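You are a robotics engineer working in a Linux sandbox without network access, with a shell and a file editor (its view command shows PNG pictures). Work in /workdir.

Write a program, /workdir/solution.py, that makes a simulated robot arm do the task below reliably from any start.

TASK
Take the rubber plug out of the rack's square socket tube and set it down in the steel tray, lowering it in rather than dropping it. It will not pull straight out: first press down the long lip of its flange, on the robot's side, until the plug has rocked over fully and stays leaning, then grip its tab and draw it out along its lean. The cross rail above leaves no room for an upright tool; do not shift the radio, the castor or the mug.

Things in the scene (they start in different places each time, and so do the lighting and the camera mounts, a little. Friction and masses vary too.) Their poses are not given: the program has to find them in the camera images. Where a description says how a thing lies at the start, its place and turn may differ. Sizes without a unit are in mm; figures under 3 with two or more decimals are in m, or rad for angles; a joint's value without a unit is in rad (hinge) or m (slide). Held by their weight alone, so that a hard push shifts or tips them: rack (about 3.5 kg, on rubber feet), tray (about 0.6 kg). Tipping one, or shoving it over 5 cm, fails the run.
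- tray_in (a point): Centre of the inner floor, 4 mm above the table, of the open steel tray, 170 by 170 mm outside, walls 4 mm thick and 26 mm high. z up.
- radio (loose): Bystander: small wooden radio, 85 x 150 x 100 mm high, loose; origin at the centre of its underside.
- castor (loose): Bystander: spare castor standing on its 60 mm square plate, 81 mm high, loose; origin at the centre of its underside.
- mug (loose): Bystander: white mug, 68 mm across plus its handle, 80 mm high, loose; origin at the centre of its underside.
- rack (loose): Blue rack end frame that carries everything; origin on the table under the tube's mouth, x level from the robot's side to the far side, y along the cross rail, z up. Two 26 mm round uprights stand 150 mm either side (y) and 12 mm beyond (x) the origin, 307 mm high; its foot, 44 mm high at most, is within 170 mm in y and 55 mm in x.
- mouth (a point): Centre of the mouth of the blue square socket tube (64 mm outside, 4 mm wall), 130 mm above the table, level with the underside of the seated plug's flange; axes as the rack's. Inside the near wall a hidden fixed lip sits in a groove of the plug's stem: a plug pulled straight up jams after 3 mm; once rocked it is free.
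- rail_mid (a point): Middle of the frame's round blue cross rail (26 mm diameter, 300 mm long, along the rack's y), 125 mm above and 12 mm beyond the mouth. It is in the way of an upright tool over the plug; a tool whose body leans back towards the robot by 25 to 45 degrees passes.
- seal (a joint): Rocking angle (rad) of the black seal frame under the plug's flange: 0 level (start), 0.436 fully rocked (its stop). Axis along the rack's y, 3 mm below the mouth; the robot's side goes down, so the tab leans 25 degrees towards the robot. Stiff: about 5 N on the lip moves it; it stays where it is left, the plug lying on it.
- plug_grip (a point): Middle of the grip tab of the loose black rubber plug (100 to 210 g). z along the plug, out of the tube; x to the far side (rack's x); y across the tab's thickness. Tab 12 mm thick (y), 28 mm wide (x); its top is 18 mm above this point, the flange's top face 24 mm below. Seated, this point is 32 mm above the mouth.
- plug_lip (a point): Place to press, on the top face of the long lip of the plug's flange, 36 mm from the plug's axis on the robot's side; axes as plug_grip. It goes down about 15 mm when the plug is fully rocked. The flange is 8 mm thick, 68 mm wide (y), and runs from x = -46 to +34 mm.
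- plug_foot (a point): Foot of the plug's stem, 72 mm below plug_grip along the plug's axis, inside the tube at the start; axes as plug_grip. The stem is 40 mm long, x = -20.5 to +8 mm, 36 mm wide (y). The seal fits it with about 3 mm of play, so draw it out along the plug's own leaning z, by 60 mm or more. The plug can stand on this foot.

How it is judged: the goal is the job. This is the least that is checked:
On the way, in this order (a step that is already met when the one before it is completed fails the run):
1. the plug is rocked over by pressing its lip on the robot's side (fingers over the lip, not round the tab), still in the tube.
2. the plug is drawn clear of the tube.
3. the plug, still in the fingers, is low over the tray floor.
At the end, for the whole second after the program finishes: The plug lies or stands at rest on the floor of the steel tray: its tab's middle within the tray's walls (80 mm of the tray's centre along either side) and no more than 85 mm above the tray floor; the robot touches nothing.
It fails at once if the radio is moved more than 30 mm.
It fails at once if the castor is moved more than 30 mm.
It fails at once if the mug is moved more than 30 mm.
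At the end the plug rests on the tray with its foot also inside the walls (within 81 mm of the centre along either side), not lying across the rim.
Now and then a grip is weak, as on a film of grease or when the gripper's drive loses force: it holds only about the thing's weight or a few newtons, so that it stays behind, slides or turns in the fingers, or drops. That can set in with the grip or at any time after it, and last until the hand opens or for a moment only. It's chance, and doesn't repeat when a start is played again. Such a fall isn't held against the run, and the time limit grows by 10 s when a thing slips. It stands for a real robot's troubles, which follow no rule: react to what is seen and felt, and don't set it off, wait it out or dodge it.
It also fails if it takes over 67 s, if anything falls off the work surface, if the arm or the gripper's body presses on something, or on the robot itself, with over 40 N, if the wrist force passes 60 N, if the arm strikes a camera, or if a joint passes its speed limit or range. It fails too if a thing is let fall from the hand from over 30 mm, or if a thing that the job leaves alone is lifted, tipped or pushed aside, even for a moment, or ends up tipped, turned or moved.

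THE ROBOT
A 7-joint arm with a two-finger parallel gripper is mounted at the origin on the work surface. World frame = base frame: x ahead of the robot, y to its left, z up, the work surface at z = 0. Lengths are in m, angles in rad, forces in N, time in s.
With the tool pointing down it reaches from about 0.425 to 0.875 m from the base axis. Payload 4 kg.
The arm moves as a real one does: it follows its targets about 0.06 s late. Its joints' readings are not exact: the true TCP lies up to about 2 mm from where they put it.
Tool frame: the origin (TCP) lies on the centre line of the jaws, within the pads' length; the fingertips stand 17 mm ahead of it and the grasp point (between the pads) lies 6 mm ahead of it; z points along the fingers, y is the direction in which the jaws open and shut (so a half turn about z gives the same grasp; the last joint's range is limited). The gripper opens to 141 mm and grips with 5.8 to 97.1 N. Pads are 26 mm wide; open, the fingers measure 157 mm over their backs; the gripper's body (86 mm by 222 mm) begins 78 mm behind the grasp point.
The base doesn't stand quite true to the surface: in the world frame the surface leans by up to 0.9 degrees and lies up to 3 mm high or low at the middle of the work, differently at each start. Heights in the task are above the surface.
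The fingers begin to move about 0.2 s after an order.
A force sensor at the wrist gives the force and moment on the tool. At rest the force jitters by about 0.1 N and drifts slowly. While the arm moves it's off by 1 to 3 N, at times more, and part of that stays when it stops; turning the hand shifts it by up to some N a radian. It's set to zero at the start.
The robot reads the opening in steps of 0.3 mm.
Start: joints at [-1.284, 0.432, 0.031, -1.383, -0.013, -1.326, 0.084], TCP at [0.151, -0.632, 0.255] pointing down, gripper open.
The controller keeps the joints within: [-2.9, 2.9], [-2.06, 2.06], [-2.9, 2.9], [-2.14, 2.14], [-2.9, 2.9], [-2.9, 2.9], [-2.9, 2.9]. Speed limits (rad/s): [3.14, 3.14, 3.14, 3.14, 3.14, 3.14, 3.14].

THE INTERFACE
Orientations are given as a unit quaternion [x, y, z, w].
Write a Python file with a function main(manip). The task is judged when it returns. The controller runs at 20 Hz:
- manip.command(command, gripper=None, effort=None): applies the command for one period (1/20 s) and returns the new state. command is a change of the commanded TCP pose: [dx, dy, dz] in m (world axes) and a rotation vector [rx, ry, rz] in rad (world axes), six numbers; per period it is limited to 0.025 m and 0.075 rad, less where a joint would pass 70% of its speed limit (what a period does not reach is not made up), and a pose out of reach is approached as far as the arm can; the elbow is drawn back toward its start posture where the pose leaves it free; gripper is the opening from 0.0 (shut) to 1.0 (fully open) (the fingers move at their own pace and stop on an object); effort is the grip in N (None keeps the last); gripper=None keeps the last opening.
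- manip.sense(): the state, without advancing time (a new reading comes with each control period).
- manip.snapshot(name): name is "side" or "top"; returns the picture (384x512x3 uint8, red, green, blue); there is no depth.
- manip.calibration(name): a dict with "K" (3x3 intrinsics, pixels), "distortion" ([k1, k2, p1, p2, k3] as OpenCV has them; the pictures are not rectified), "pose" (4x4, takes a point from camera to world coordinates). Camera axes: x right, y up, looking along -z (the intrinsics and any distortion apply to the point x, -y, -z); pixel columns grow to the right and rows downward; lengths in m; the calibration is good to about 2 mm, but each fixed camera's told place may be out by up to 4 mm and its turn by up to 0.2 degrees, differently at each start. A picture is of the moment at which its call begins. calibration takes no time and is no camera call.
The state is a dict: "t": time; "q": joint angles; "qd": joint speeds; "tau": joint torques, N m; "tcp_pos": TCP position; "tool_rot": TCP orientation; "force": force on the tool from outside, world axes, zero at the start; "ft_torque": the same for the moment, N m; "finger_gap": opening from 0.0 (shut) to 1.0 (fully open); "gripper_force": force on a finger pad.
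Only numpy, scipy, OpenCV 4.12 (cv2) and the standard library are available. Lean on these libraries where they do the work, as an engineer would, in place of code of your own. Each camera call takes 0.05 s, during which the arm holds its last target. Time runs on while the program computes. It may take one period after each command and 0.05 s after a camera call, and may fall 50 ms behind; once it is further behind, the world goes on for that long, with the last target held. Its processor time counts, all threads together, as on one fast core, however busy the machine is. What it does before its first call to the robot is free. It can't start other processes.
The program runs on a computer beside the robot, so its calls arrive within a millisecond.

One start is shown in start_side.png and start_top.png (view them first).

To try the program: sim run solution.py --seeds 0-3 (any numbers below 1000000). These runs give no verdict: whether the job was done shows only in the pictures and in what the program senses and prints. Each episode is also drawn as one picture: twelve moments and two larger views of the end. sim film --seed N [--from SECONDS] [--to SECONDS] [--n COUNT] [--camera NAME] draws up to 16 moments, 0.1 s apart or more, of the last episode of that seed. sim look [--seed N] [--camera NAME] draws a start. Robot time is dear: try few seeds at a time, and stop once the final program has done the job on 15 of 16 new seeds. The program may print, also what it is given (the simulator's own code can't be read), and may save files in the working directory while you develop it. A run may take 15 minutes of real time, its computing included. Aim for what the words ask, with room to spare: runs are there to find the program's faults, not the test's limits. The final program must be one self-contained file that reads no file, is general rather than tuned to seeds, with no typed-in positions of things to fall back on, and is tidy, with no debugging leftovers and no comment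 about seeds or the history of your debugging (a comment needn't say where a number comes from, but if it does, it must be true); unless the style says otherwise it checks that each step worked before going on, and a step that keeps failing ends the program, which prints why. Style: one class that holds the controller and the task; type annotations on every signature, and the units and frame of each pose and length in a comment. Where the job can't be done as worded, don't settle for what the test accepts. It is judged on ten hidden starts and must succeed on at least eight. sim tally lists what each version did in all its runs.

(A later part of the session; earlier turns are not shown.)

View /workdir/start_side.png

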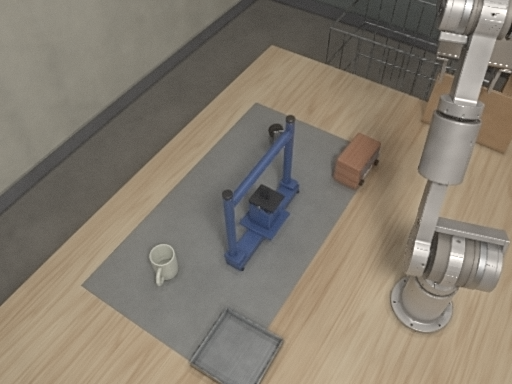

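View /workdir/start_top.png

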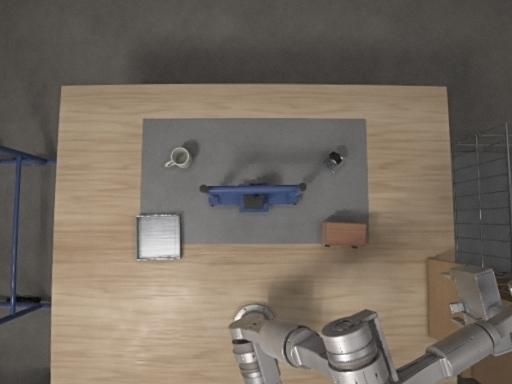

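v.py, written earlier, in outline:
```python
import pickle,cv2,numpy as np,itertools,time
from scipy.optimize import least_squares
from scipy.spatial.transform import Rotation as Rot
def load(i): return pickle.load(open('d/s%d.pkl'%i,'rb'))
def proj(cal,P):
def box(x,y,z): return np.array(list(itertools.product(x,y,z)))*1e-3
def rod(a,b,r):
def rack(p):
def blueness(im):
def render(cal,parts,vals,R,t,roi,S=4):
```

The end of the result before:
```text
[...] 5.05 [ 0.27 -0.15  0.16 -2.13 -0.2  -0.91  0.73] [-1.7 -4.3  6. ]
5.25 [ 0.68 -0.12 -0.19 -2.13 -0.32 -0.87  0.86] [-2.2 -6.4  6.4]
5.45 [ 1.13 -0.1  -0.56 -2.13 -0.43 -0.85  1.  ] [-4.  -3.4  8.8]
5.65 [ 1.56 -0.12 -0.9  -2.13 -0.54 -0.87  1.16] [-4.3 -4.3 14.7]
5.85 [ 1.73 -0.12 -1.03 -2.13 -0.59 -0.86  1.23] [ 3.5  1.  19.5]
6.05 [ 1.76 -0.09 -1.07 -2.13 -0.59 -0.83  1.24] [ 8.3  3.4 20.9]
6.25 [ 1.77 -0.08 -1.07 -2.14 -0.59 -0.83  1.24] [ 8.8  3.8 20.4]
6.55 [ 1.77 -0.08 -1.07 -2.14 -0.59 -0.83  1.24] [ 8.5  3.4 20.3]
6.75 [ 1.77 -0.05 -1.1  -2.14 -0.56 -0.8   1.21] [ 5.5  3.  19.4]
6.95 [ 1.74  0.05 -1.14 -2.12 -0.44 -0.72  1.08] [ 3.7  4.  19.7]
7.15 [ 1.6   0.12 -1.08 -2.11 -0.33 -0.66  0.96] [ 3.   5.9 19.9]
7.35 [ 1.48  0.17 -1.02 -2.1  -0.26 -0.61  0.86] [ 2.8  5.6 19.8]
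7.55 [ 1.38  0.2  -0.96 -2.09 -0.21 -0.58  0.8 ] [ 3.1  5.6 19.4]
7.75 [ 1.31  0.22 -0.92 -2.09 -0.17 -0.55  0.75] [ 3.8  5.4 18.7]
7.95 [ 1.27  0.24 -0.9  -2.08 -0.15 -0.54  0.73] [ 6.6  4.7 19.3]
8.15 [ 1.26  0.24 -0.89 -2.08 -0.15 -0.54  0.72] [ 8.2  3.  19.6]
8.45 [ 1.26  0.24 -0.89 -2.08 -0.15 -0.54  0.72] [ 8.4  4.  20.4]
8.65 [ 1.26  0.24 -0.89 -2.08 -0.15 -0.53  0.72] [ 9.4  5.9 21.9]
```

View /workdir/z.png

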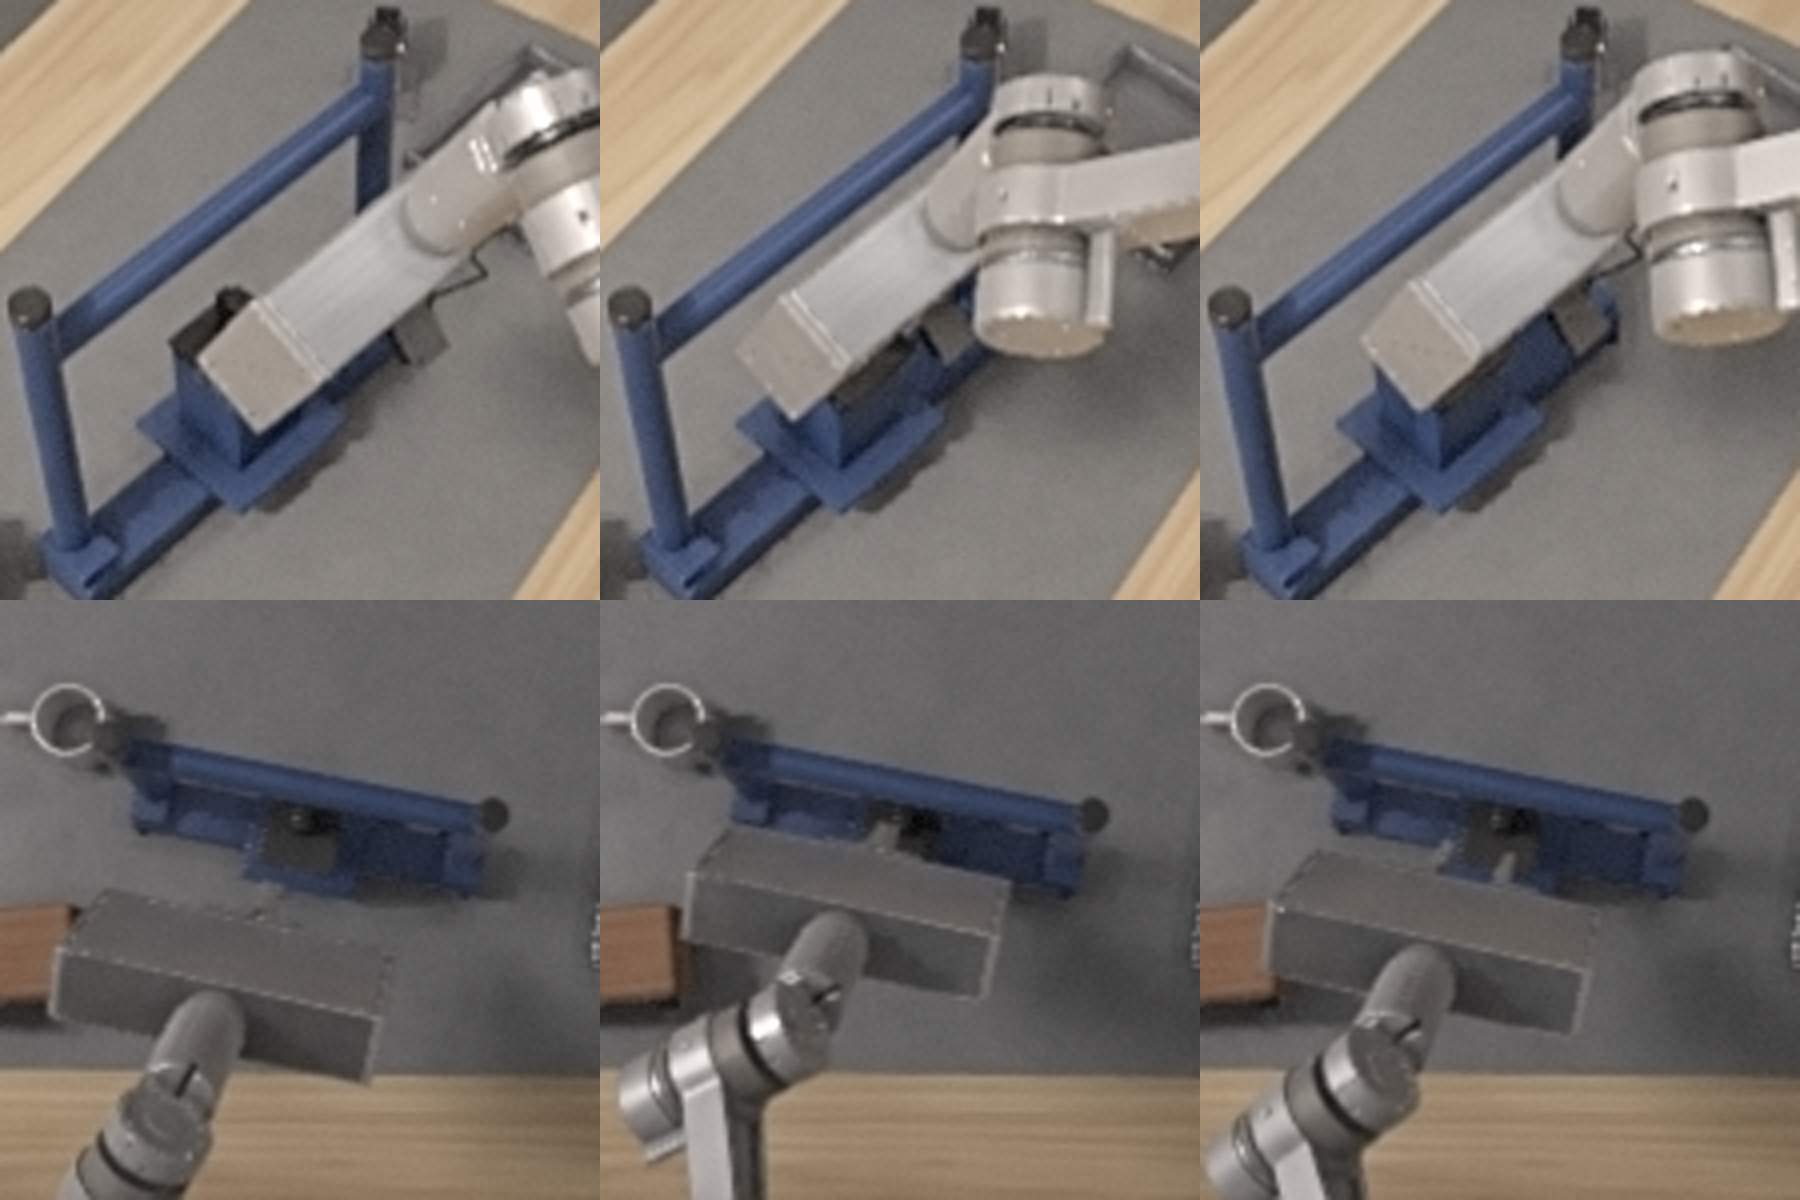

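```bash
cd /workdir; cat > t.py <<'E'
from v import *
def tray(D):
    res=.003; xs=np.arange(.2,.95,res); ys=np.arange(-.6,.6,res); h=round(.083/res)
    O=[]
    for n in('side','top'):
        im=np.mean(D[n],0).astype(np.float32); g=np.log(im.mean(2)+10)
        O.append(ortho(D[n+'_cal'],g,.024,xs,ys))
    im=ortho(D['top_cal'],np.mean(D['top'],0).astype(np.float32),.004,xs,ys); sat=(im.max(2)-im.min(2))/(im.max(2)+1)
    grey=cv2.blur((sat<.16).astype(np.float32),(h+10,h+10))
    G=[(cv2.Sobel(o,-1,0,1)/8,cv2.Sobel(o,-1,1,0)/8) for o in O]
    out=[]
    for a in np.radians(np.arange(-45,45,3)):
        sides=[]
        for b in(a,a+np.pi/2):
            n=np.array([np.cos(b),np.sin(b)]); t=np.array([-n[1],n[0]])
            es=[]
            for gx,gy in G:
                e=np.clip(np.abs(gx*n[0]+gy*n[1])-np.abs(gx*t[0]+gy*t[1]),0,.04)/.04
                es.append(cv2.blur(e.astype(np.float32),(3,3)))
            e=(es[0]+es[1])/2
            for s in(-1,1):
                k=np.zeros((91,91),np.float32); p=[np.round(45+s*h*n+u*(h-2)*t).astype(int)[::-1] for u in(-1,1)]
                cv2.line(k,tuple(map(int,p[0])),tuple(map(int,p[1])),1); sides.append(cv2.filter2D(e,-1,k/k.sum()))
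        out.append((np.min(sides,0)+np.mean(sides,0))/2*grey)
    out=np.array(out); k,i,j=np.unravel_index(out.argmax(),out.shape); m=out.max(0); b=m[i,j]; m[max(i-10,0):i+10,max(j-10,0):j+10]=0
    return xs[i],ys[j],np.radians(-45+3*k),b,m.max()
V=[]
for i in range(12):
    D=load(i); t=time.process_time(); x,y,a,b,s=tray(D); print(i,np.round([x,y,np.hypot(x,y),a,b,s,time.process_time()-t],3))
    for n in('side','top'):
        P=np.array([[-1,-1,0],[-1,1,0],[1,1,0],[1,-1,0]])*.085@Rot.from_euler('z',a).as_matrix().T+[x,y,.026]; u=proj(D[n+'_cal'],P); c=u.mean(0)
        im=cv2.resize(cv2.getRectSubPix(D[n][0],(110,110),tuple(c)),(264,264))
        for p in (u-c+55)*2.4: cv2.circle(im,tuple(p.astype(int)),3,(255,0,0),-1)
        V.append(im)
cv2.imwrite('z.png',np.vstack([np.hstack(V[r*6:r*6+6]) for r in range(4)])[...,::-1])
E
python3 t.py; python3 - <<'E'
import numpy as np
for x0 in(.53,.545,.57,.6,.66):
  print(x0,[ (l,round(np.hypot(x0-.04-.3618*np.sin(np.radians(l)),.12+.3618*np.cos(np.radians(l))-.2428),3)) for l in(12,15,18,21,25)],'grip',[ (l,round(np.hypot(x0-.016-.3508*np.sin(np.radians(l)),.152+.3508*np.cos(np.radians(l))-.2428),3)) for l in(22,25,28)])
import pickle
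from scipy.spatial.transform import Rotation as R
L,S=pickle.load(open('/workdir/d/e1.pkl','rb'))
for l in L[70:200:5]:
  w=l['tcp_pos']-R.from_quat(l['tool_rot']).apply([0,0,.3448])-[0,0,.2428]; print(round(np.linalg.norm(w),3),l['q'].round(2))
E
```

View /workdir/z.png

```text
0 [0.401 0.222 0.458 0.052 0.846 0.3   1.1  ]
1 [ 0.434 -0.393  0.585 -0.209  0.731  0.332  0.92 ]
2 [ 0.491 -0.288  0.569 -0.105  0.684  0.481  0.784]
3 [ 0.476 -0.354  0.593 -0.105  0.702  0.338  0.735]
4 [ 0.446 -0.228  0.501  0.     0.754  0.408  0.782]
5 [ 0.548  0.363  0.657 -0.052  0.805  0.489  0.754]
6 [ 0.332  0.312  0.456 -0.105  0.796  0.512  0.843]
7 [ 0.368 -0.306  0.479  0.157  0.759  0.321  0.832]
8 [ 0.452 -0.399  0.603 -0.105  0.709  0.491  0.868]
9 [ 0.374 -0.246  0.448 -0.157  0.685  0.365  1.037]
10 [ 0.353  0.276  0.448 -0.052  0.735  0.29   0.925]
11 [0.545 0.333 0.639 0.    0.795 0.513 0.903]
0.53 [(12, np.float64(0.475)), (15, np.float64(0.457)), (18, np.float64(0.438)), (21, np.float64(0.42)), (25, np.float64(0.395))] grip [(22, np.float64(0.449)), (25, np.float64(0.431)), (28, np.float64(0.412))]
0.545 [(12, np.float64(0.488)), (15, np.float64(0.47)), (18, np.float64(0.451)), (21, np.float64(0.433)), (25, np.float64(0.407))] grip [(22, np.float64(0.462)), (25, np.float64(0.443)), (28, np.float64(0.425))]
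0.57 [(12, np.float64(0.51)), (15, np.float64(0.492)), (18, np.float64(0.473)), (21, np.float64(0.454)), (25, np.float64(0.429))] grip [(22, np.float64(0.483)), (25, np.float64(0.465)), (28, np.float64(0.447))]
0.6 [(12, np.float64(0.537)), (15, np.float64(0.519)), (18, np.float64(0.5)), (21, np.float64(0.481)), (25, np.float64(0.456))] grip [(22, np.float64(0.51)), (25, np.float64(0.491)), (28, np.float64(0.473))]
0.66 [(12, np.float64(0.592)), (15, np.float64(0.573)), (18, np.float64(0.554)), (21, np.float64(0.535)), (25, np.float64(0.51))] grip [(22, np.float64(0.564)), (25, np.float64(0.545)), (28, np.float64(0.527))]
0.529 [-0.31 -0.14  0.28 -2.02  0.   -1.09  0.3 ]
0.512 [-0.18 -0.18  0.35 -2.08 -0.02 -1.03  0.44]
0.506 [-0.07 -0.18  0.39 -2.1  -0.06 -0.99  0.56]
0.505 [ 0.02 -0.17  0.38 -2.11 -0.1  -0.97  0.63]
0.504 [ 0.06 -0.16  0.34 -2.11 -0.11 -0.97  0.64]
0.502 [ 0.11 -0.16  0.3  -2.11 -0.13 -0.96  0.66]
0.49 [ 0.27 -0.15  0.16 -2.13 -0.2  -0.91  0.73]
0.47 [ 0.79 -0.11 -0.29 -2.13 -0.35 -0.86  0.9 ]
0.455 [ 1.34 -0.1  -0.73 -2.13 -0.48 -0.85  1.08]
0.452 [ 1.71 -0.12 -1.01 -2.13 -0.58 -0.87  1.22]
0.451 [ 1.76 -0.09 -1.07 -2.13 -0.59 -0.83  1.24]
0.45 [ 1.77 -0.08 -1.07 -2.14 -0.59 -0.83  1.24]
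0.45 [ 1.77 -0.07 -1.08 -2.14 -0.59 -0.82  1.23]
0.449 [ 1.76  0.02 -1.14 -2.13 -0.48 -0.74  1.12]
0.45 [ 1.6   0.12 -1.08 -2.11 -0.33 -0.66  0.96]
0.453 [ 1.45  0.18 -1.   -2.1  -0.25 -0.6   0.84]
0.455 [ 1.34  0.21 -0.94 -2.09 -0.19 -0.57  0.77]
0.458 [ 1.28  0.24 -0.9  -2.08 -0.16 -0.54  0.73]
0.46 [ 1.26  0.24 -0.89 -2.08 -0.15 -0.54  0.72]
0.46 [ 1.26  0.24 -0.89 -2.08 -0.15 -0.54  0.72]
0.46 [ 1.26  0.24 -0.89 -2.08 -0.15 -0.53  0.72]
0.458 [ 1.26  0.25 -0.89 -2.08 -0.14 -0.52  0.72]
0.457 [ 1.25  0.25 -0.89 -2.08 -0.14 -0.51  0.72]
0.456 [ 1.28  0.24 -0.91 -2.08 -0.15 -0.53  0.74]
0.457 [ 1.37  0.2  -0.96 -2.08 -0.2  -0.58  0.79]
0.46 [ 1.47  0.16 -1.02 -2.08 -0.25 -0.63  0.85]
```

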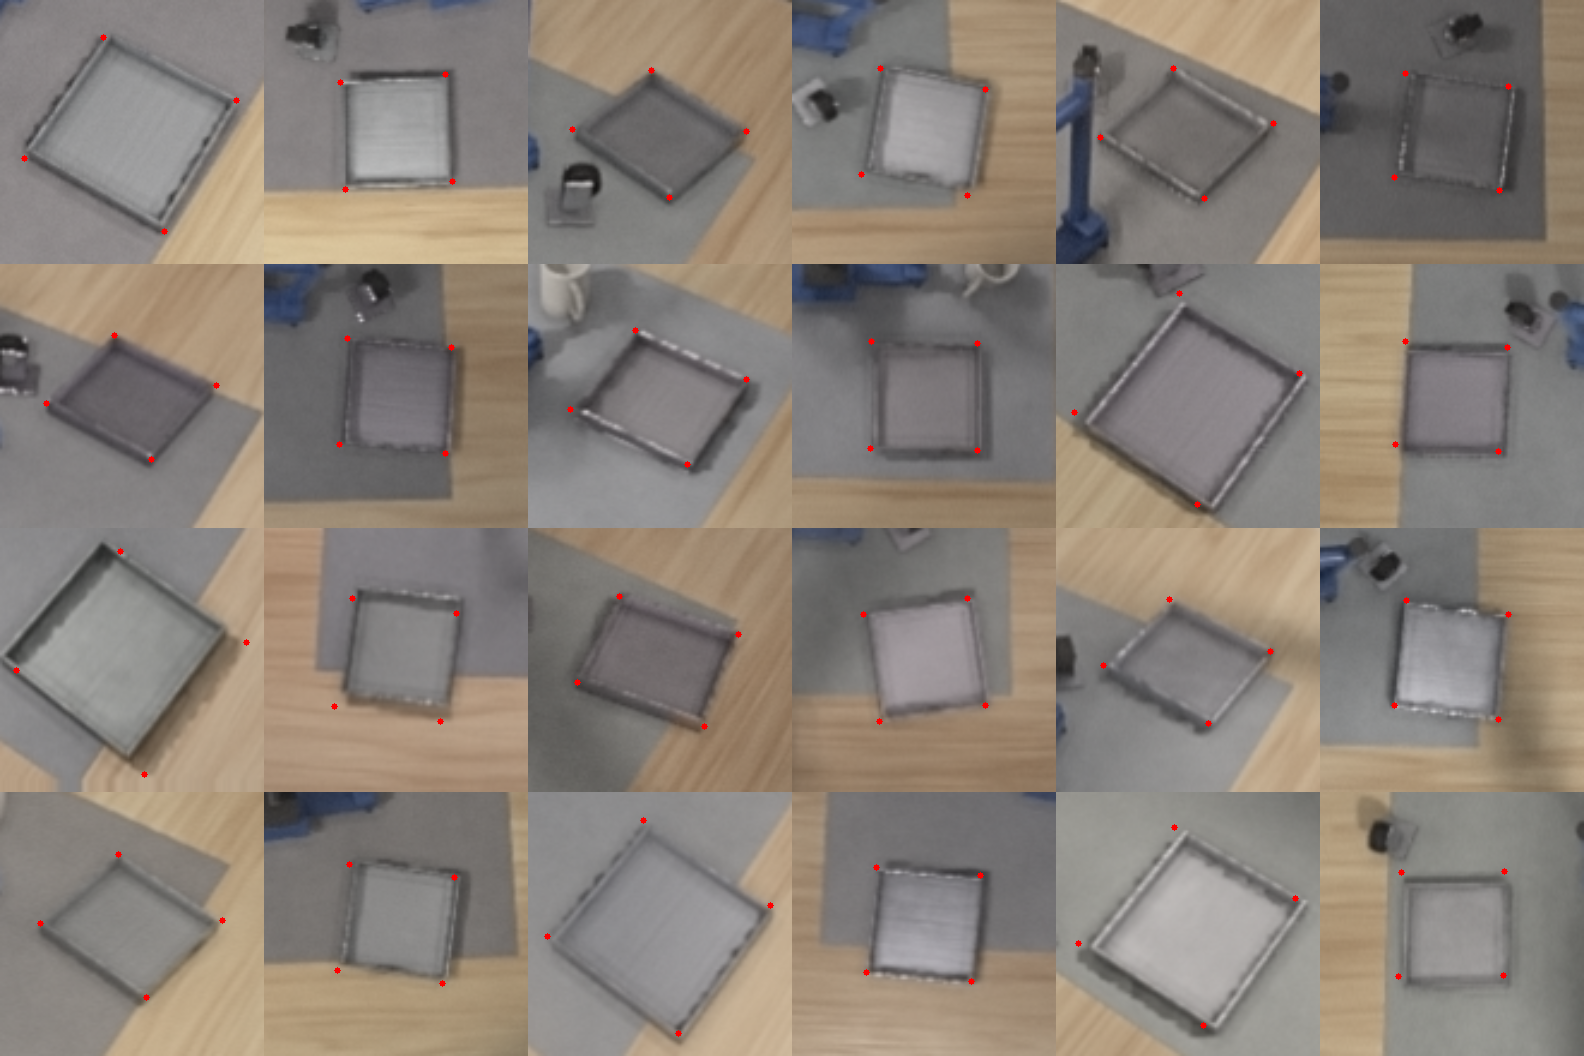

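```bash
cd /workdir; cat > solution.py <<'E'
"""Rock the rubber plug, draw it out of the rack's tube and set it down in the tray.

Lengths are in m, angles in rad and forces in N unless a comment says otherwise.
Frames: world (robot base), rack, plug (origin plug_grip) and tool (origin TCP).
"""
from __future__ import annotations

import itertools
from typing import Any, Callable, Sequence

import cv2
import numpy as np
from scipy.optimize import least_squares
from scipy.spatial.transform import Rotation

Array = np.ndarray

MM = 1e-3
PERIOD = 0.05  # s, one control step
CAMERAS = ("side", "top")
UP = np.array([0.0, 0.0, 1.0])  # world

TIP = 17 * MM  # tool z of the fingertips
GRASP = 6 * MM  # tool z of the grasp point
HALF_PAD = 13 * MM  # tool x of a pad's edge
STROKE = 141 * MM  # jaw opening when fully open
WRIST = 345 * MM  # from the TCP back along tool z to the wrist
SHOULDER = np.array([0.0, 0.0, 0.243])  # m, world
EASY_REACH = 0.47  # m, shoulder to wrist; nearer, the elbow comes up against its limit

PIVOT = np.array([0.0, 0.0, 0.127])  # m, rack frame, on the seal's axis
PIVOT_IN_PLUG = np.array([0.0, 0.0, -0.035])  # m, plug frame, the same point
ROCKED = 0.436  # rad, the seal's stop
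FLANGE_TOP = -24 * MM  # plug z
TAB_THICKNESS = 12 * MM  # along plug y
TRAY_FLOOR = 4 * MM  # above the table

PRESS_LEAN = np.radians(15)  # tool lean towards the robot while pressing
PRESS_X = -32 * MM  # plug x of the fingertips' far edge while pressing
TAB_GRASP = np.array([-5.0, 0.0, -3.0]) * MM  # plug frame, over the plug's centre of mass
DRAW = 72 * MM  # along plug z
LANE_X = -130 * MM  # rack x; this side of it an upright hand clears the rack at any yaw
CARRY_Z = 0.215  # m, world z of the TCP; the plug's foot then clears the bystanders
GRIP_FORCE = 60.0


def box(xs: Sequence[float], ys: Sequence[float], zs: Sequence[float]) -> Array:
    """Corners (m) of a box given by its extents (mm), in the frame of the extents."""
    return np.array(list(itertools.product(xs, ys, zs))) * MM


def rod(start: Sequence[float], end: Sequence[float], radius: float) -> Array:
    """Rim points (m) of a cylinder (mm) whose axis is square to its frame's x."""
    axis = np.subtract(end, start) / np.linalg.norm(np.subtract(end, start))
    turn = np.linspace(0, 2 * np.pi, 16, endpoint=False)[:, None]
    rim = radius * (np.cos(turn) * [1, 0, 0] + np.sin(turn) * np.cross(axis, [1, 0, 0]))
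    return np.vstack([start + rim, end + rim]) * MM


# Convex parts in the rack frame, back to front as the cameras see them: (points, is blue).
RACK_PARTS = [
    (box((-26, 26), (-168, 168), (4, 26)), True),
    (box((-55, 55), (-55, 55), (29, 35)), True),
    (box((-32, 32), (-32, 32), (35, 125)), True),
    *[(box((-6, 30), (y - 18, y + 18), (26, 40)), True) for y in (-150, 150)],
    *[(rod((12, y, 30), (12, y, 296), 13), True) for y in (-150, 150)],
    (box((-46, 34), (-34, 34), (130, 138)), False),
    (box((-14, 14), (-6, 6), (138, 180)), False),
    (rod((12, -150, 255), (12, 150, 255), 13), True),
    *[(rod((12, y, 296), (12, y, 307), 13.5), False) for y in (-150, 150)],
]


def about_z(yaw: float) -> Rotation:
    """Turn by yaw (rad) about the vertical."""
    return Rotation.from_euler("z", yaw)


def tool_rotation(yaw: float, lean: float = 0.0) -> Rotation:
    """World orientation of a downward tool, its x at yaw, its body leaning back by lean (rad)."""
    return Rotation.from_euler("ZYX", [yaw, -lean, np.pi])


def fit(residual: Callable[[Array], Array], guess: Array, steps: Array) -> Array:
    """Least-squares parameters; steps are the finite differences, in the parameters' units."""
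    def jacobian(x: Array) -> Array:
        return np.stack([(residual(x + d) - residual(x - d)) / (2 * d.sum())
                         for d in np.diag(steps)], axis=1)
    return least_squares(residual, guess, jacobian, x_scale=steps, max_nfev=15, ftol=1e-3).x


class PlugTask:
    """Perception, motion control and the steps of the job."""

    def __init__(self, manip: Any) -> None:
        self.manip = manip
        self.state = manip.sense()
        self.calibration = {name: manip.calibration(name) for name in CAMERAS}
        self.pos = np.array(self.state["tcp_pos"])  # m, world, wanted TCP position
        self.rot = Rotation.from_quat(self.state["tool_rot"])  # world, wanted orientation
        self.home = (self.pos, self.rot)  # TCP pose, world, out of the cameras' way
        self.force_zero = np.zeros(3)  # N, world
        self.rack_pos = np.zeros(3)  # m, world
        self.rack_yaw = 0.0  # rad, world
        self.tray_pos = np.zeros(3)  # m, world, centre of the inner floor
        self.tray_yaw = 0.0  # rad, world

    # ---------------------------------------------------------------- cameras

    def photograph(self) -> dict[str, Array]:
        """A picture from each camera, averaged over three frames against noise."""
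        return {name: np.mean([self.manip.snapshot(name) for _ in range(3)], axis=0,
                              dtype=np.float32) for name in CAMERAS}

    def project(self, name: str, points: Array) -> Array:
        """Pixels (column, row) of points (m, world)."""
        cal = self.calibration[name]
        local = (points - cal["pose"][:3, 3]) @ cal["pose"][:3, :3] * [1, -1, -1]
        pixels, _ = cv2.projectPoints(local.reshape(-1, 3), np.zeros(3), np.zeros(3),
                                      cal["K"], cal["distortion"])
        return pixels.reshape(*points.shape[:-1], 2)

    def plan_view(self, name: str, image: Array, xs: Array, ys: Array, z: float) -> Array:
        """The image resampled on the grid xs (rows) by ys (columns) at height z (m, world)."""
        grid = np.stack(np.meshgrid(xs[[0, -1]], ys[[0, -1]], indexing="ij"), axis=-1)
        cal = self.calibration[name]
        plane = np.array([[0, xs[1] - xs[0], xs[0]], [ys[1] - ys[0], 0, ys[0]], [0, 0, z]])
        plane[:, 2] -= cal["pose"][:3, 3]
        to_ray = np.diag([1, -1, -1]) @ cal["pose"][:3, :3].T @ plane
        maps = cv2.initUndistortRectifyMap(cal["K"], cal["distortion"], np.linalg.inv(to_ray),
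                                           np.eye(3), (len(ys), len(xs)), cv2.CV_32FC1)
        return cv2.remap(image, *maps, cv2.INTER_LINEAR, borderMode=cv2.BORDER_REPLICATE)

    def window(self, name: str, points: Array) -> tuple[slice, slice]:
        """Rows and columns of the picture that cover the points (m, world)."""
        pixels = np.clip(self.project(name, points), 0, [511, 383]).astype(int)
        (left, top), (right, bottom) = pixels.min(axis=0), pixels.max(axis=0) + 1
        return slice(top, bottom), slice(left, right)

    def draw(self, name: str, parts: Sequence[tuple[Array, bool]], pos: Array, rot: Rotation,
             window: tuple[slice, slice]) -> Array:
        """Cover (0 to 1) of each pixel by the flagged parts of a body at pos (m), rot (world)."""
        fine, (rows, cols) = 4, window
        size = (cols.stop - cols.start, rows.stop - rows.start)
        canvas = np.zeros((size[1] * fine, size[0] * fine), np.uint8)
        pixels = self.project(name, rot.apply(np.vstack([p for p, _ in parts])) + pos)
        pixels = (pixels - [cols.start, rows.start] + 0.5) * fine - 0.5
        ends = np.cumsum([len(p) for p, _ in parts])
        for outline, (_, flagged) in zip(np.split(pixels, ends[:-1]), parts):
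            hull = cv2.convexHull(np.round(outline * 16).astype(np.int32))
            cv2.fillConvexPoly(canvas, hull, 255 * flagged, shift=4)
        return cv2.resize(canvas, size, interpolation=cv2.INTER_AREA).astype(np.float32) / 255

    def find_rack(self, images: dict[str, Array]) -> None:
        """Fit the rack's blue outline in each camera and average the two poses."""
        blue = {name: (im[..., 2] - im[..., 0]) / (im[..., 2] + im[..., 0] + 10)
                for name, im in images.items()}
        cell = 4 * MM
        xs, ys = np.arange(0.3, 0.9, cell), np.arange(-0.5, 0.5, cell)  # m, world
        views = [np.minimum(*[self.plan_view(name, blue[name], xs, ys, z) for name in CAMERAS])
                 for z in (0.255, 0.026)]
        best = (0.0, np.zeros(3))
        for yaw in np.radians(np.arange(-45, 46, 2)):  # rail over foot, seen by both cameras
            score = sum(cv2.filter2D(np.clip(view, 0, 0.15), -1,
                                     self.line_kernel(yaw, offset / cell, 0.15 / cell))
                        for view, offset in zip(views, (12 * MM, 0.0)))
            row, col = np.unravel_index(score.argmax(), score.shape)
            if score[row, col] > best[0]:
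                best = (score[row, col], np.array([xs[row], ys[col], yaw]))
        if best[0] < 0.12:
            raise RuntimeError("the rack is not in the pictures")
        first, second = (self.fit_rack(name, blue[name], best[1]) for name in CAMERAS)
        if np.any(np.abs(first - second) > [0.02, 0.02, 0.06]):
            raise RuntimeError("the cameras disagree about the rack")
        x, y, self.rack_yaw = (first + second) / 2
        self.rack_pos = np.array([x, y, 0.0])

    def fit_rack(self, name: str, blue: Array, guess: Array) -> Array:
        """The rack's x, y (m) and yaw (rad) in the world, as one camera sees it."""
        bounds = about_z(guess[2]).apply(box((-90, 90), (-200, 200), (0, 320)))
        window = self.window(name, bounds + [guess[0], guess[1], 0])
        patch = blue[window]
        paint, ground = np.median(patch[patch > 0.1]), np.median(patch[patch < 0.1])
        seen = np.clip(2 * (patch - ground) / (paint - ground) - 0.5, 0, 1)

        def residual(x: Array) -> Array:
            drawn = self.draw(name, RACK_PARTS, np.array([x[0], x[1], 0]), about_z(x[2]), window)
            return cv2.GaussianBlur(drawn - seen, (0, 0), 1.0).ravel()
        return fit(residual, guess, np.array([MM, MM, 0.005]))

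    @staticmethod
    def line_kernel(yaw: float, offset: float, half_length: float) -> Array:
        """Plan-view kernel averaging along a line square to yaw (rad); lengths in grid cells."""
        half = int(np.hypot(offset, half_length)) + 2
        rows, cols = np.mgrid[-half:half + 1, -half:half + 1]
        across = rows * np.cos(yaw) + cols * np.sin(yaw) - offset
        along = cols * np.cos(yaw) - rows * np.sin(yaw)
        kernel = np.clip(1 - np.abs(across), 0, 1) * (np.abs(along) <= half_length)
        return (kernel / kernel.sum()).astype(np.float32)

    def find_tray(self, images: dict[str, Array]) -> None:
        """Find the square of thin walls, round a grey floor, that both cameras see."""
        cell, half = 3 * MM, 82 * MM
        xs, ys = np.arange(0.2, 0.9, cell), np.arange(-0.6, 0.6, cell)  # m, world
        bends = []  # second derivatives of the log brightness: xx, xy, yy
        for name in CAMERAS:
            view = self.plan_view(name, np.log(images[name].mean(axis=2) + 10), xs, ys, 0.022)
            bends.append([cv2.Sobel(view, -1, d, 2 - d) / 4 for d in range(3)])
        colour = self.plan_view("top", images["top"], xs, ys, TRAY_FLOOR)
        is_grey = np.ptp(colour, axis=2) < 0.2 * colour.max(axis=2)
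        grey = cv2.blur(is_grey.astype(np.float32), (45, 45))
        best = 0.0
        for yaw in np.radians(np.arange(-45, 45, 4)):
            walls = []
            for normal in (yaw, yaw + np.pi / 2):
                c, s = float(np.cos(normal)), float(np.sin(normal))
                ridge = sum(np.clip(np.abs(c * c * xx + 2 * c * s * xy + s * s * yy)
                                    - np.abs(s * s * xx - 2 * c * s * xy + c * c * yy), 0, 0.1)
                            for xx, xy, yy in bends) / 0.2
                ridge = cv2.GaussianBlur(ridge, (0, 0), 1.2)
                walls += [cv2.filter2D(ridge, -1, self.line_kernel(normal, side / cell, 0.075 / cell))
                          for side in (-half, half)]
            score = np.prod(np.maximum(walls, 0), axis=0) ** 0.25 * grey
            row, col = np.unravel_index(score.argmax(), score.shape)
            if score[row, col] > best:
                best = score[row, col]
                self.tray_pos, self.tray_yaw = np.array([xs[row], ys[col], TRAY_FLOOR]), yaw
                self.dbg = score
        if best < 0.15:
            raise RuntimeError("the tray is not in the pictures")

    # ----------------------------------------------------------------- motion

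    def step(self, pos: Array, rot: Rotation) -> None:
        """One period towards a TCP pose (m, world), making up what the arm has lost."""
        late_pos, late_rot = self.tracking_error()
        move = pos - self.pos + 0.25 * late_pos
        turn = (rot * self.rot.inv()).as_rotvec() + 0.25 * late_rot
        self.state = self.manip.command(np.r_[move, turn])
        self.due = (self.pos, self.rot)
        self.pos, self.rot = pos, rot

    def tracking_error(self) -> tuple[Array, Array]:
        """Shift (m) and turn (rad), world, from the TCP to the pose wanted a period ago."""
        pos, rot = getattr(self, "due", (self.pos, self.rot))
        turn = rot * Rotation.from_quat(self.state["tool_rot"]).inv()
        return pos - self.state["tcp_pos"], turn.as_rotvec()

    def hold(self, seconds: float) -> None:
        for _ in range(round(seconds / PERIOD)):
            self.step(self.pos, self.rot)

    def move(self, pos: Array, rot: Rotation, speed: float = 0.25, settle: bool = True) -> None:
        """Straight move of the TCP to pos (m), rot (world) at a mean speed (m/s)."""
        start_pos, start_rot = self.pos, self.rot
        turn = (rot * start_rot.inv()).as_rotvec()
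        seconds = max(np.linalg.norm(pos - start_pos) / speed, np.linalg.norm(turn) / 0.7, 0.3)
        done = 0.0
        while done < 1:
            lag = np.linalg.norm(self.tracking_error()[0])
            done = min(1.0, done + PERIOD / seconds * (1.0 if lag < 12 * MM else 0.3))
            share = done * done * (3 - 2 * done)
            self.step(start_pos + share * (pos - start_pos),
                      Rotation.from_rotvec(share * turn) * start_rot)
        if settle:
            for _ in range(30):
                self.hold(PERIOD)
                shift, turn = self.tracking_error()
                if np.linalg.norm(shift) < 1 * MM and np.linalg.norm(turn) < 0.01:
                    return

    def jaws(self, gap: float, effort: float) -> None:
        """Order a jaw opening (m) and grip force (N)."""
        self.state = self.manip.command(np.zeros(6), gripper=gap / STROKE, effort=effort)

    def gap(self) -> float:
        """Jaw opening, m."""
        return self.state["finger_gap"] * STROKE

    def tare(self) -> None:
        readings = []
        for _ in range(4):
            self.hold(PERIOD)
            readings.append(self.state["force"])
        self.force_zero = np.mean(readings, axis=0)

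    def force(self) -> Array:
        """Force on the tool since the last tare, N, world."""
        return self.state["force"] - self.force_zero

    # ------------------------------------------------------------------ steps

    def in_world(self, point: Sequence[float]) -> Array:
        """World position (m) of a point (m) in the rack frame."""
        return self.rack_pos + about_z(self.rack_yaw).apply(point)

    def in_rack(self, point: Array) -> Array:
        """Rack-frame position (m) of a point (m) in the world."""
        return about_z(-self.rack_yaw).apply(point - self.rack_pos)

    def seated_plug(self, angle: float) -> tuple[Array, Rotation]:
        """World pose (m) of the plug in the tube with the seal at angle (rad)."""
        rot = Rotation.from_euler("ZY", [self.rack_yaw, -angle])
        return self.in_world(PIVOT) - rot.apply(PIVOT_IN_PLUG), rot

    def run(self) -> None:
        self.jaws(0.0, 20.0)
        images = self.photograph()
        self.find_rack(images)
        self.find_tray(images)
        print(self.state['t'], self.rack_pos, self.rack_yaw, self.tray_pos)
        upright = tool_rotation(self.rack_yaw)
        self.move(self.in_world([LANE_X, 0, 0.24]), upright, settle=False)
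        rot = tool_rotation(self.rack_yaw, PRESS_LEAN)
        edge = rot.apply([HALF_PAD, 0, TIP])
        self.move(self.in_world([PRESS_X - 0.005, 0, 0.175]) - edge, rot, 0.1, settle=False)
        self.move(self.in_world([PRESS_X, 0, 0.152]) - edge, rot, 0.05)
        self.tare()
        R = about_z(self.rack_yaw)
        for i in range(120):
            f = R.inv().apply(self.force())
            self.step(self.pos + R.apply([np.clip((f[0] + 0.2 * f[2]) * 0.05, -.3, .3), 0, -0.6]) * MM, rot)
            print('P', (self.in_rack(self.state['tcp_pos'] + edge) / MM).round(1), f.round(1))
            if f[2] > 16:
                break
        stop = self.state['tcp_pos'] + edge
        self.move(self.pos + UP * 0.008, rot, 0.03)
        self.tare()
        for i in range(30):
            f = R.inv().apply(self.force())
            self.step(self.pos - UP * 0.6 * MM, rot)
            print('Q', (self.in_rack(self.state['tcp_pos'] + edge) / MM).round(1), f.round(1))
            if f[2] > 3:
                break
        pp, pr = self.seated_plug(ROCKED)
        axis = pr.apply(UP)
        off = (stop - pp) @ axis - FLANGE_TOP
        print('off', off)
        pp = pp + off * axis
        self.move(self.pos + axis * 0.012, rot, 0.04, settle=False)
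        self.jaws(0.045, 20)
        self.hold(0.6)
        for lean in np.radians([25, 24, 23, 22]):
            rot = tool_rotation(self.rack_yaw, lean)
            goal = pp + pr.apply(TAB_GRASP) - rot.apply([0, 0, GRASP])
            if np.linalg.norm(goal - rot.apply([0, 0, WRIST]) - SHOULDER) > EASY_REACH:
                break
        self.move(goal, rot, 0.05)
        self.tare()
        self.jaws(0, 8)
        side = R.apply([0, 1, 0])
        for i in range(30):
            if i == 20:
                self.jaws(0, GRIP_FORCE)
            f = pr.inv().apply(self.force())
            self.step(self.pos + side * np.clip(f[1] * 0.08, -.8, .8) * MM, rot)
            print('G', (pr.inv().apply(self.state['tcp_pos'] - goal) / MM).round(1), f.round(1), round(self.gap() / MM, 1), round(self.state['gripper_force'], 1))
        for i in range(60):
            f = pr.inv().apply(self.force())
            self.step(self.pos + pr.apply([*np.clip((f[:2] - [-.6, 0]) * 0.08, -.8, .8), 0.6 if i < 8 else 1.3]) * MM, rot)
            print('D', (pr.inv().apply(self.state['tcp_pos'] - goal) / MM).round(1), f.round(1), round(self.gap() / MM, 1), round(self.state['gripper_force'], 1))
            if f[2] < -10:
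                return
        rot = tool_rotation(self.rack_yaw, lean - ROCKED)
        self.move(self.in_world([LANE_X, 0, CARRY_Z]), rot, 0.1, settle=False)
        self.move(self.tray_pos * [1, 1, 0] + UP * CARRY_Z, rot, settle=False)
        self.move(self.tray_pos + UP * 0.095, rot, 0.15)
        self.tare()
        for i in range(60):
            f = self.force()
            self.step(self.pos - UP * 0.7 * MM, rot)
            print('L', ((self.state['tcp_pos'] - self.tray_pos) / MM).round(1), f.round(1), round(self.gap() / MM, 1))
            if f[2] > 3:
                break
        self.jaws(0.04, 20)
        self.hold(0.8)
        self.move(self.pos + UP * 0.08, rot, 0.1)


def main(manip: Any) -> None:
    try:
        PlugTask(manip).run()
    except RuntimeError as error:
        print(f"stopped: {error}")
E
cat > off.py <<'E'
import pickle,numpy as np,time,cv2,solution as S
class M:
    def __init__(s,D): s.D=D;s.k=0
    def sense(s): return s.D['s']
    def calibration(s,n): return s.D[n+'_cal']
    def snapshot(s,n): s.k+=1; return s.D[n][s.k%3]
if __name__=='__main__':
  V=[]
  for i in range(12):
    D=pickle.load(open('d/s%d.pkl'%i,'rb')); T=S.PlugTask(M(D)); im=T.photograph(); t=time.process_time(); T.find_rack(im); t1=time.process_time(); T.find_tray(im)
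    m=T.dbg.copy(); a,b=np.unravel_index(m.argmax(),m.shape); m[max(a-10,0):a+10,max(b-10,0):b+10]=0
    print(i,T.rack_pos.round(4),round(T.rack_yaw,3),T.tray_pos.round(3),T.in_rack(T.tray_pos).round(3),np.round([T.dbg.max(),m.max(),t1-t,time.process_time()-t1],2))
    for n in('side','top'):
        P=S.about_z(T.tray_yaw).apply(np.array([[-1,-1,0],[-1,1,0],[1,1,0],[1,-1,0]])*.085)+T.tray_pos+[0,0,.022]; u=T.project(n,P); c=u.mean(0)
        im=cv2.resize(cv2.getRectSubPix(D[n][0],(110,110),tuple(c)),(264,264))
        for p in (u-c+55)*2.4: cv2.circle(im,tuple(p.astype(int)),3,(255,0,0),-1)
        V.append(im)
  cv2.imwrite('z.png',np.vstack([np.hstack(V[r*6:r*6+6]) for r in range(4)])[...,::-1])
E
OPENBLAS_NUM_THREADS=1 python3 off.py
```

View /workdir/z.png

```text
0 [0.6599 0.1148 0.    ] 0.198 [0.404 0.222 0.004] [-0.23   0.155  0.004] [0.72 0.21 0.38 0.86]
1 [ 0.615  -0.1107  0.    ] -0.212 [ 0.434 -0.399  0.004] [-0.116 -0.32   0.004] [0.38 0.16 0.35 0.85]
2 [0.5456 0.0728 0.    ] -0.185 [ 0.491 -0.294  0.004] [ 0.014 -0.371  0.004] [0.5  0.18 0.38 0.83]
3 [ 0.6389 -0.0416  0.    ] -0.097 [ 0.473 -0.36   0.004] [-0.134 -0.333  0.004] [0.42 0.21 0.38 0.85]
4 [ 0.6459 -0.0593  0.    ] 0.036 [ 0.44  -0.234  0.004] [-0.212 -0.167  0.004] [0.57 0.19 0.37 0.84]
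5 [0.5992 0.0065 0.    ] -0.181 [0.539 0.366 0.004] [-0.124  0.343  0.004] [0.6  0.26 0.34 0.84]
6 [0.6438 0.0368 0.    ] -0.119 [0.353 0.306 0.004] [-0.321  0.233  0.004] [0.61 0.24 0.35 0.74]
7 [ 0.5928 -0.0382  0.    ] -0.055 [ 0.374 -0.312  0.004] [-0.203 -0.285  0.004] [0.44 0.16 0.26 0.69]
8 [ 0.5505 -0.0423  0.    ] 0.13 [ 0.449 -0.396  0.004] [-0.146 -0.338  0.004] [0.46 0.16 0.29 0.63]
9 [ 0.5652 -0.0466  0.    ] 0.129 [ 0.371 -0.249  0.004] [-0.219 -0.176  0.004] [0.4  0.16 0.27 0.65]
10 [0.6079 0.0595 0.    ] -0.157 [0.35  0.276 0.004] [-0.289  0.173  0.004] [0.6  0.16 0.29 0.66]
11 [ 0.591  -0.0533  0.    ] -0.201 [0.53  0.33  0.004] [-0.136  0.363  0.004] [0.6  0.23 0.27 0.63]
```

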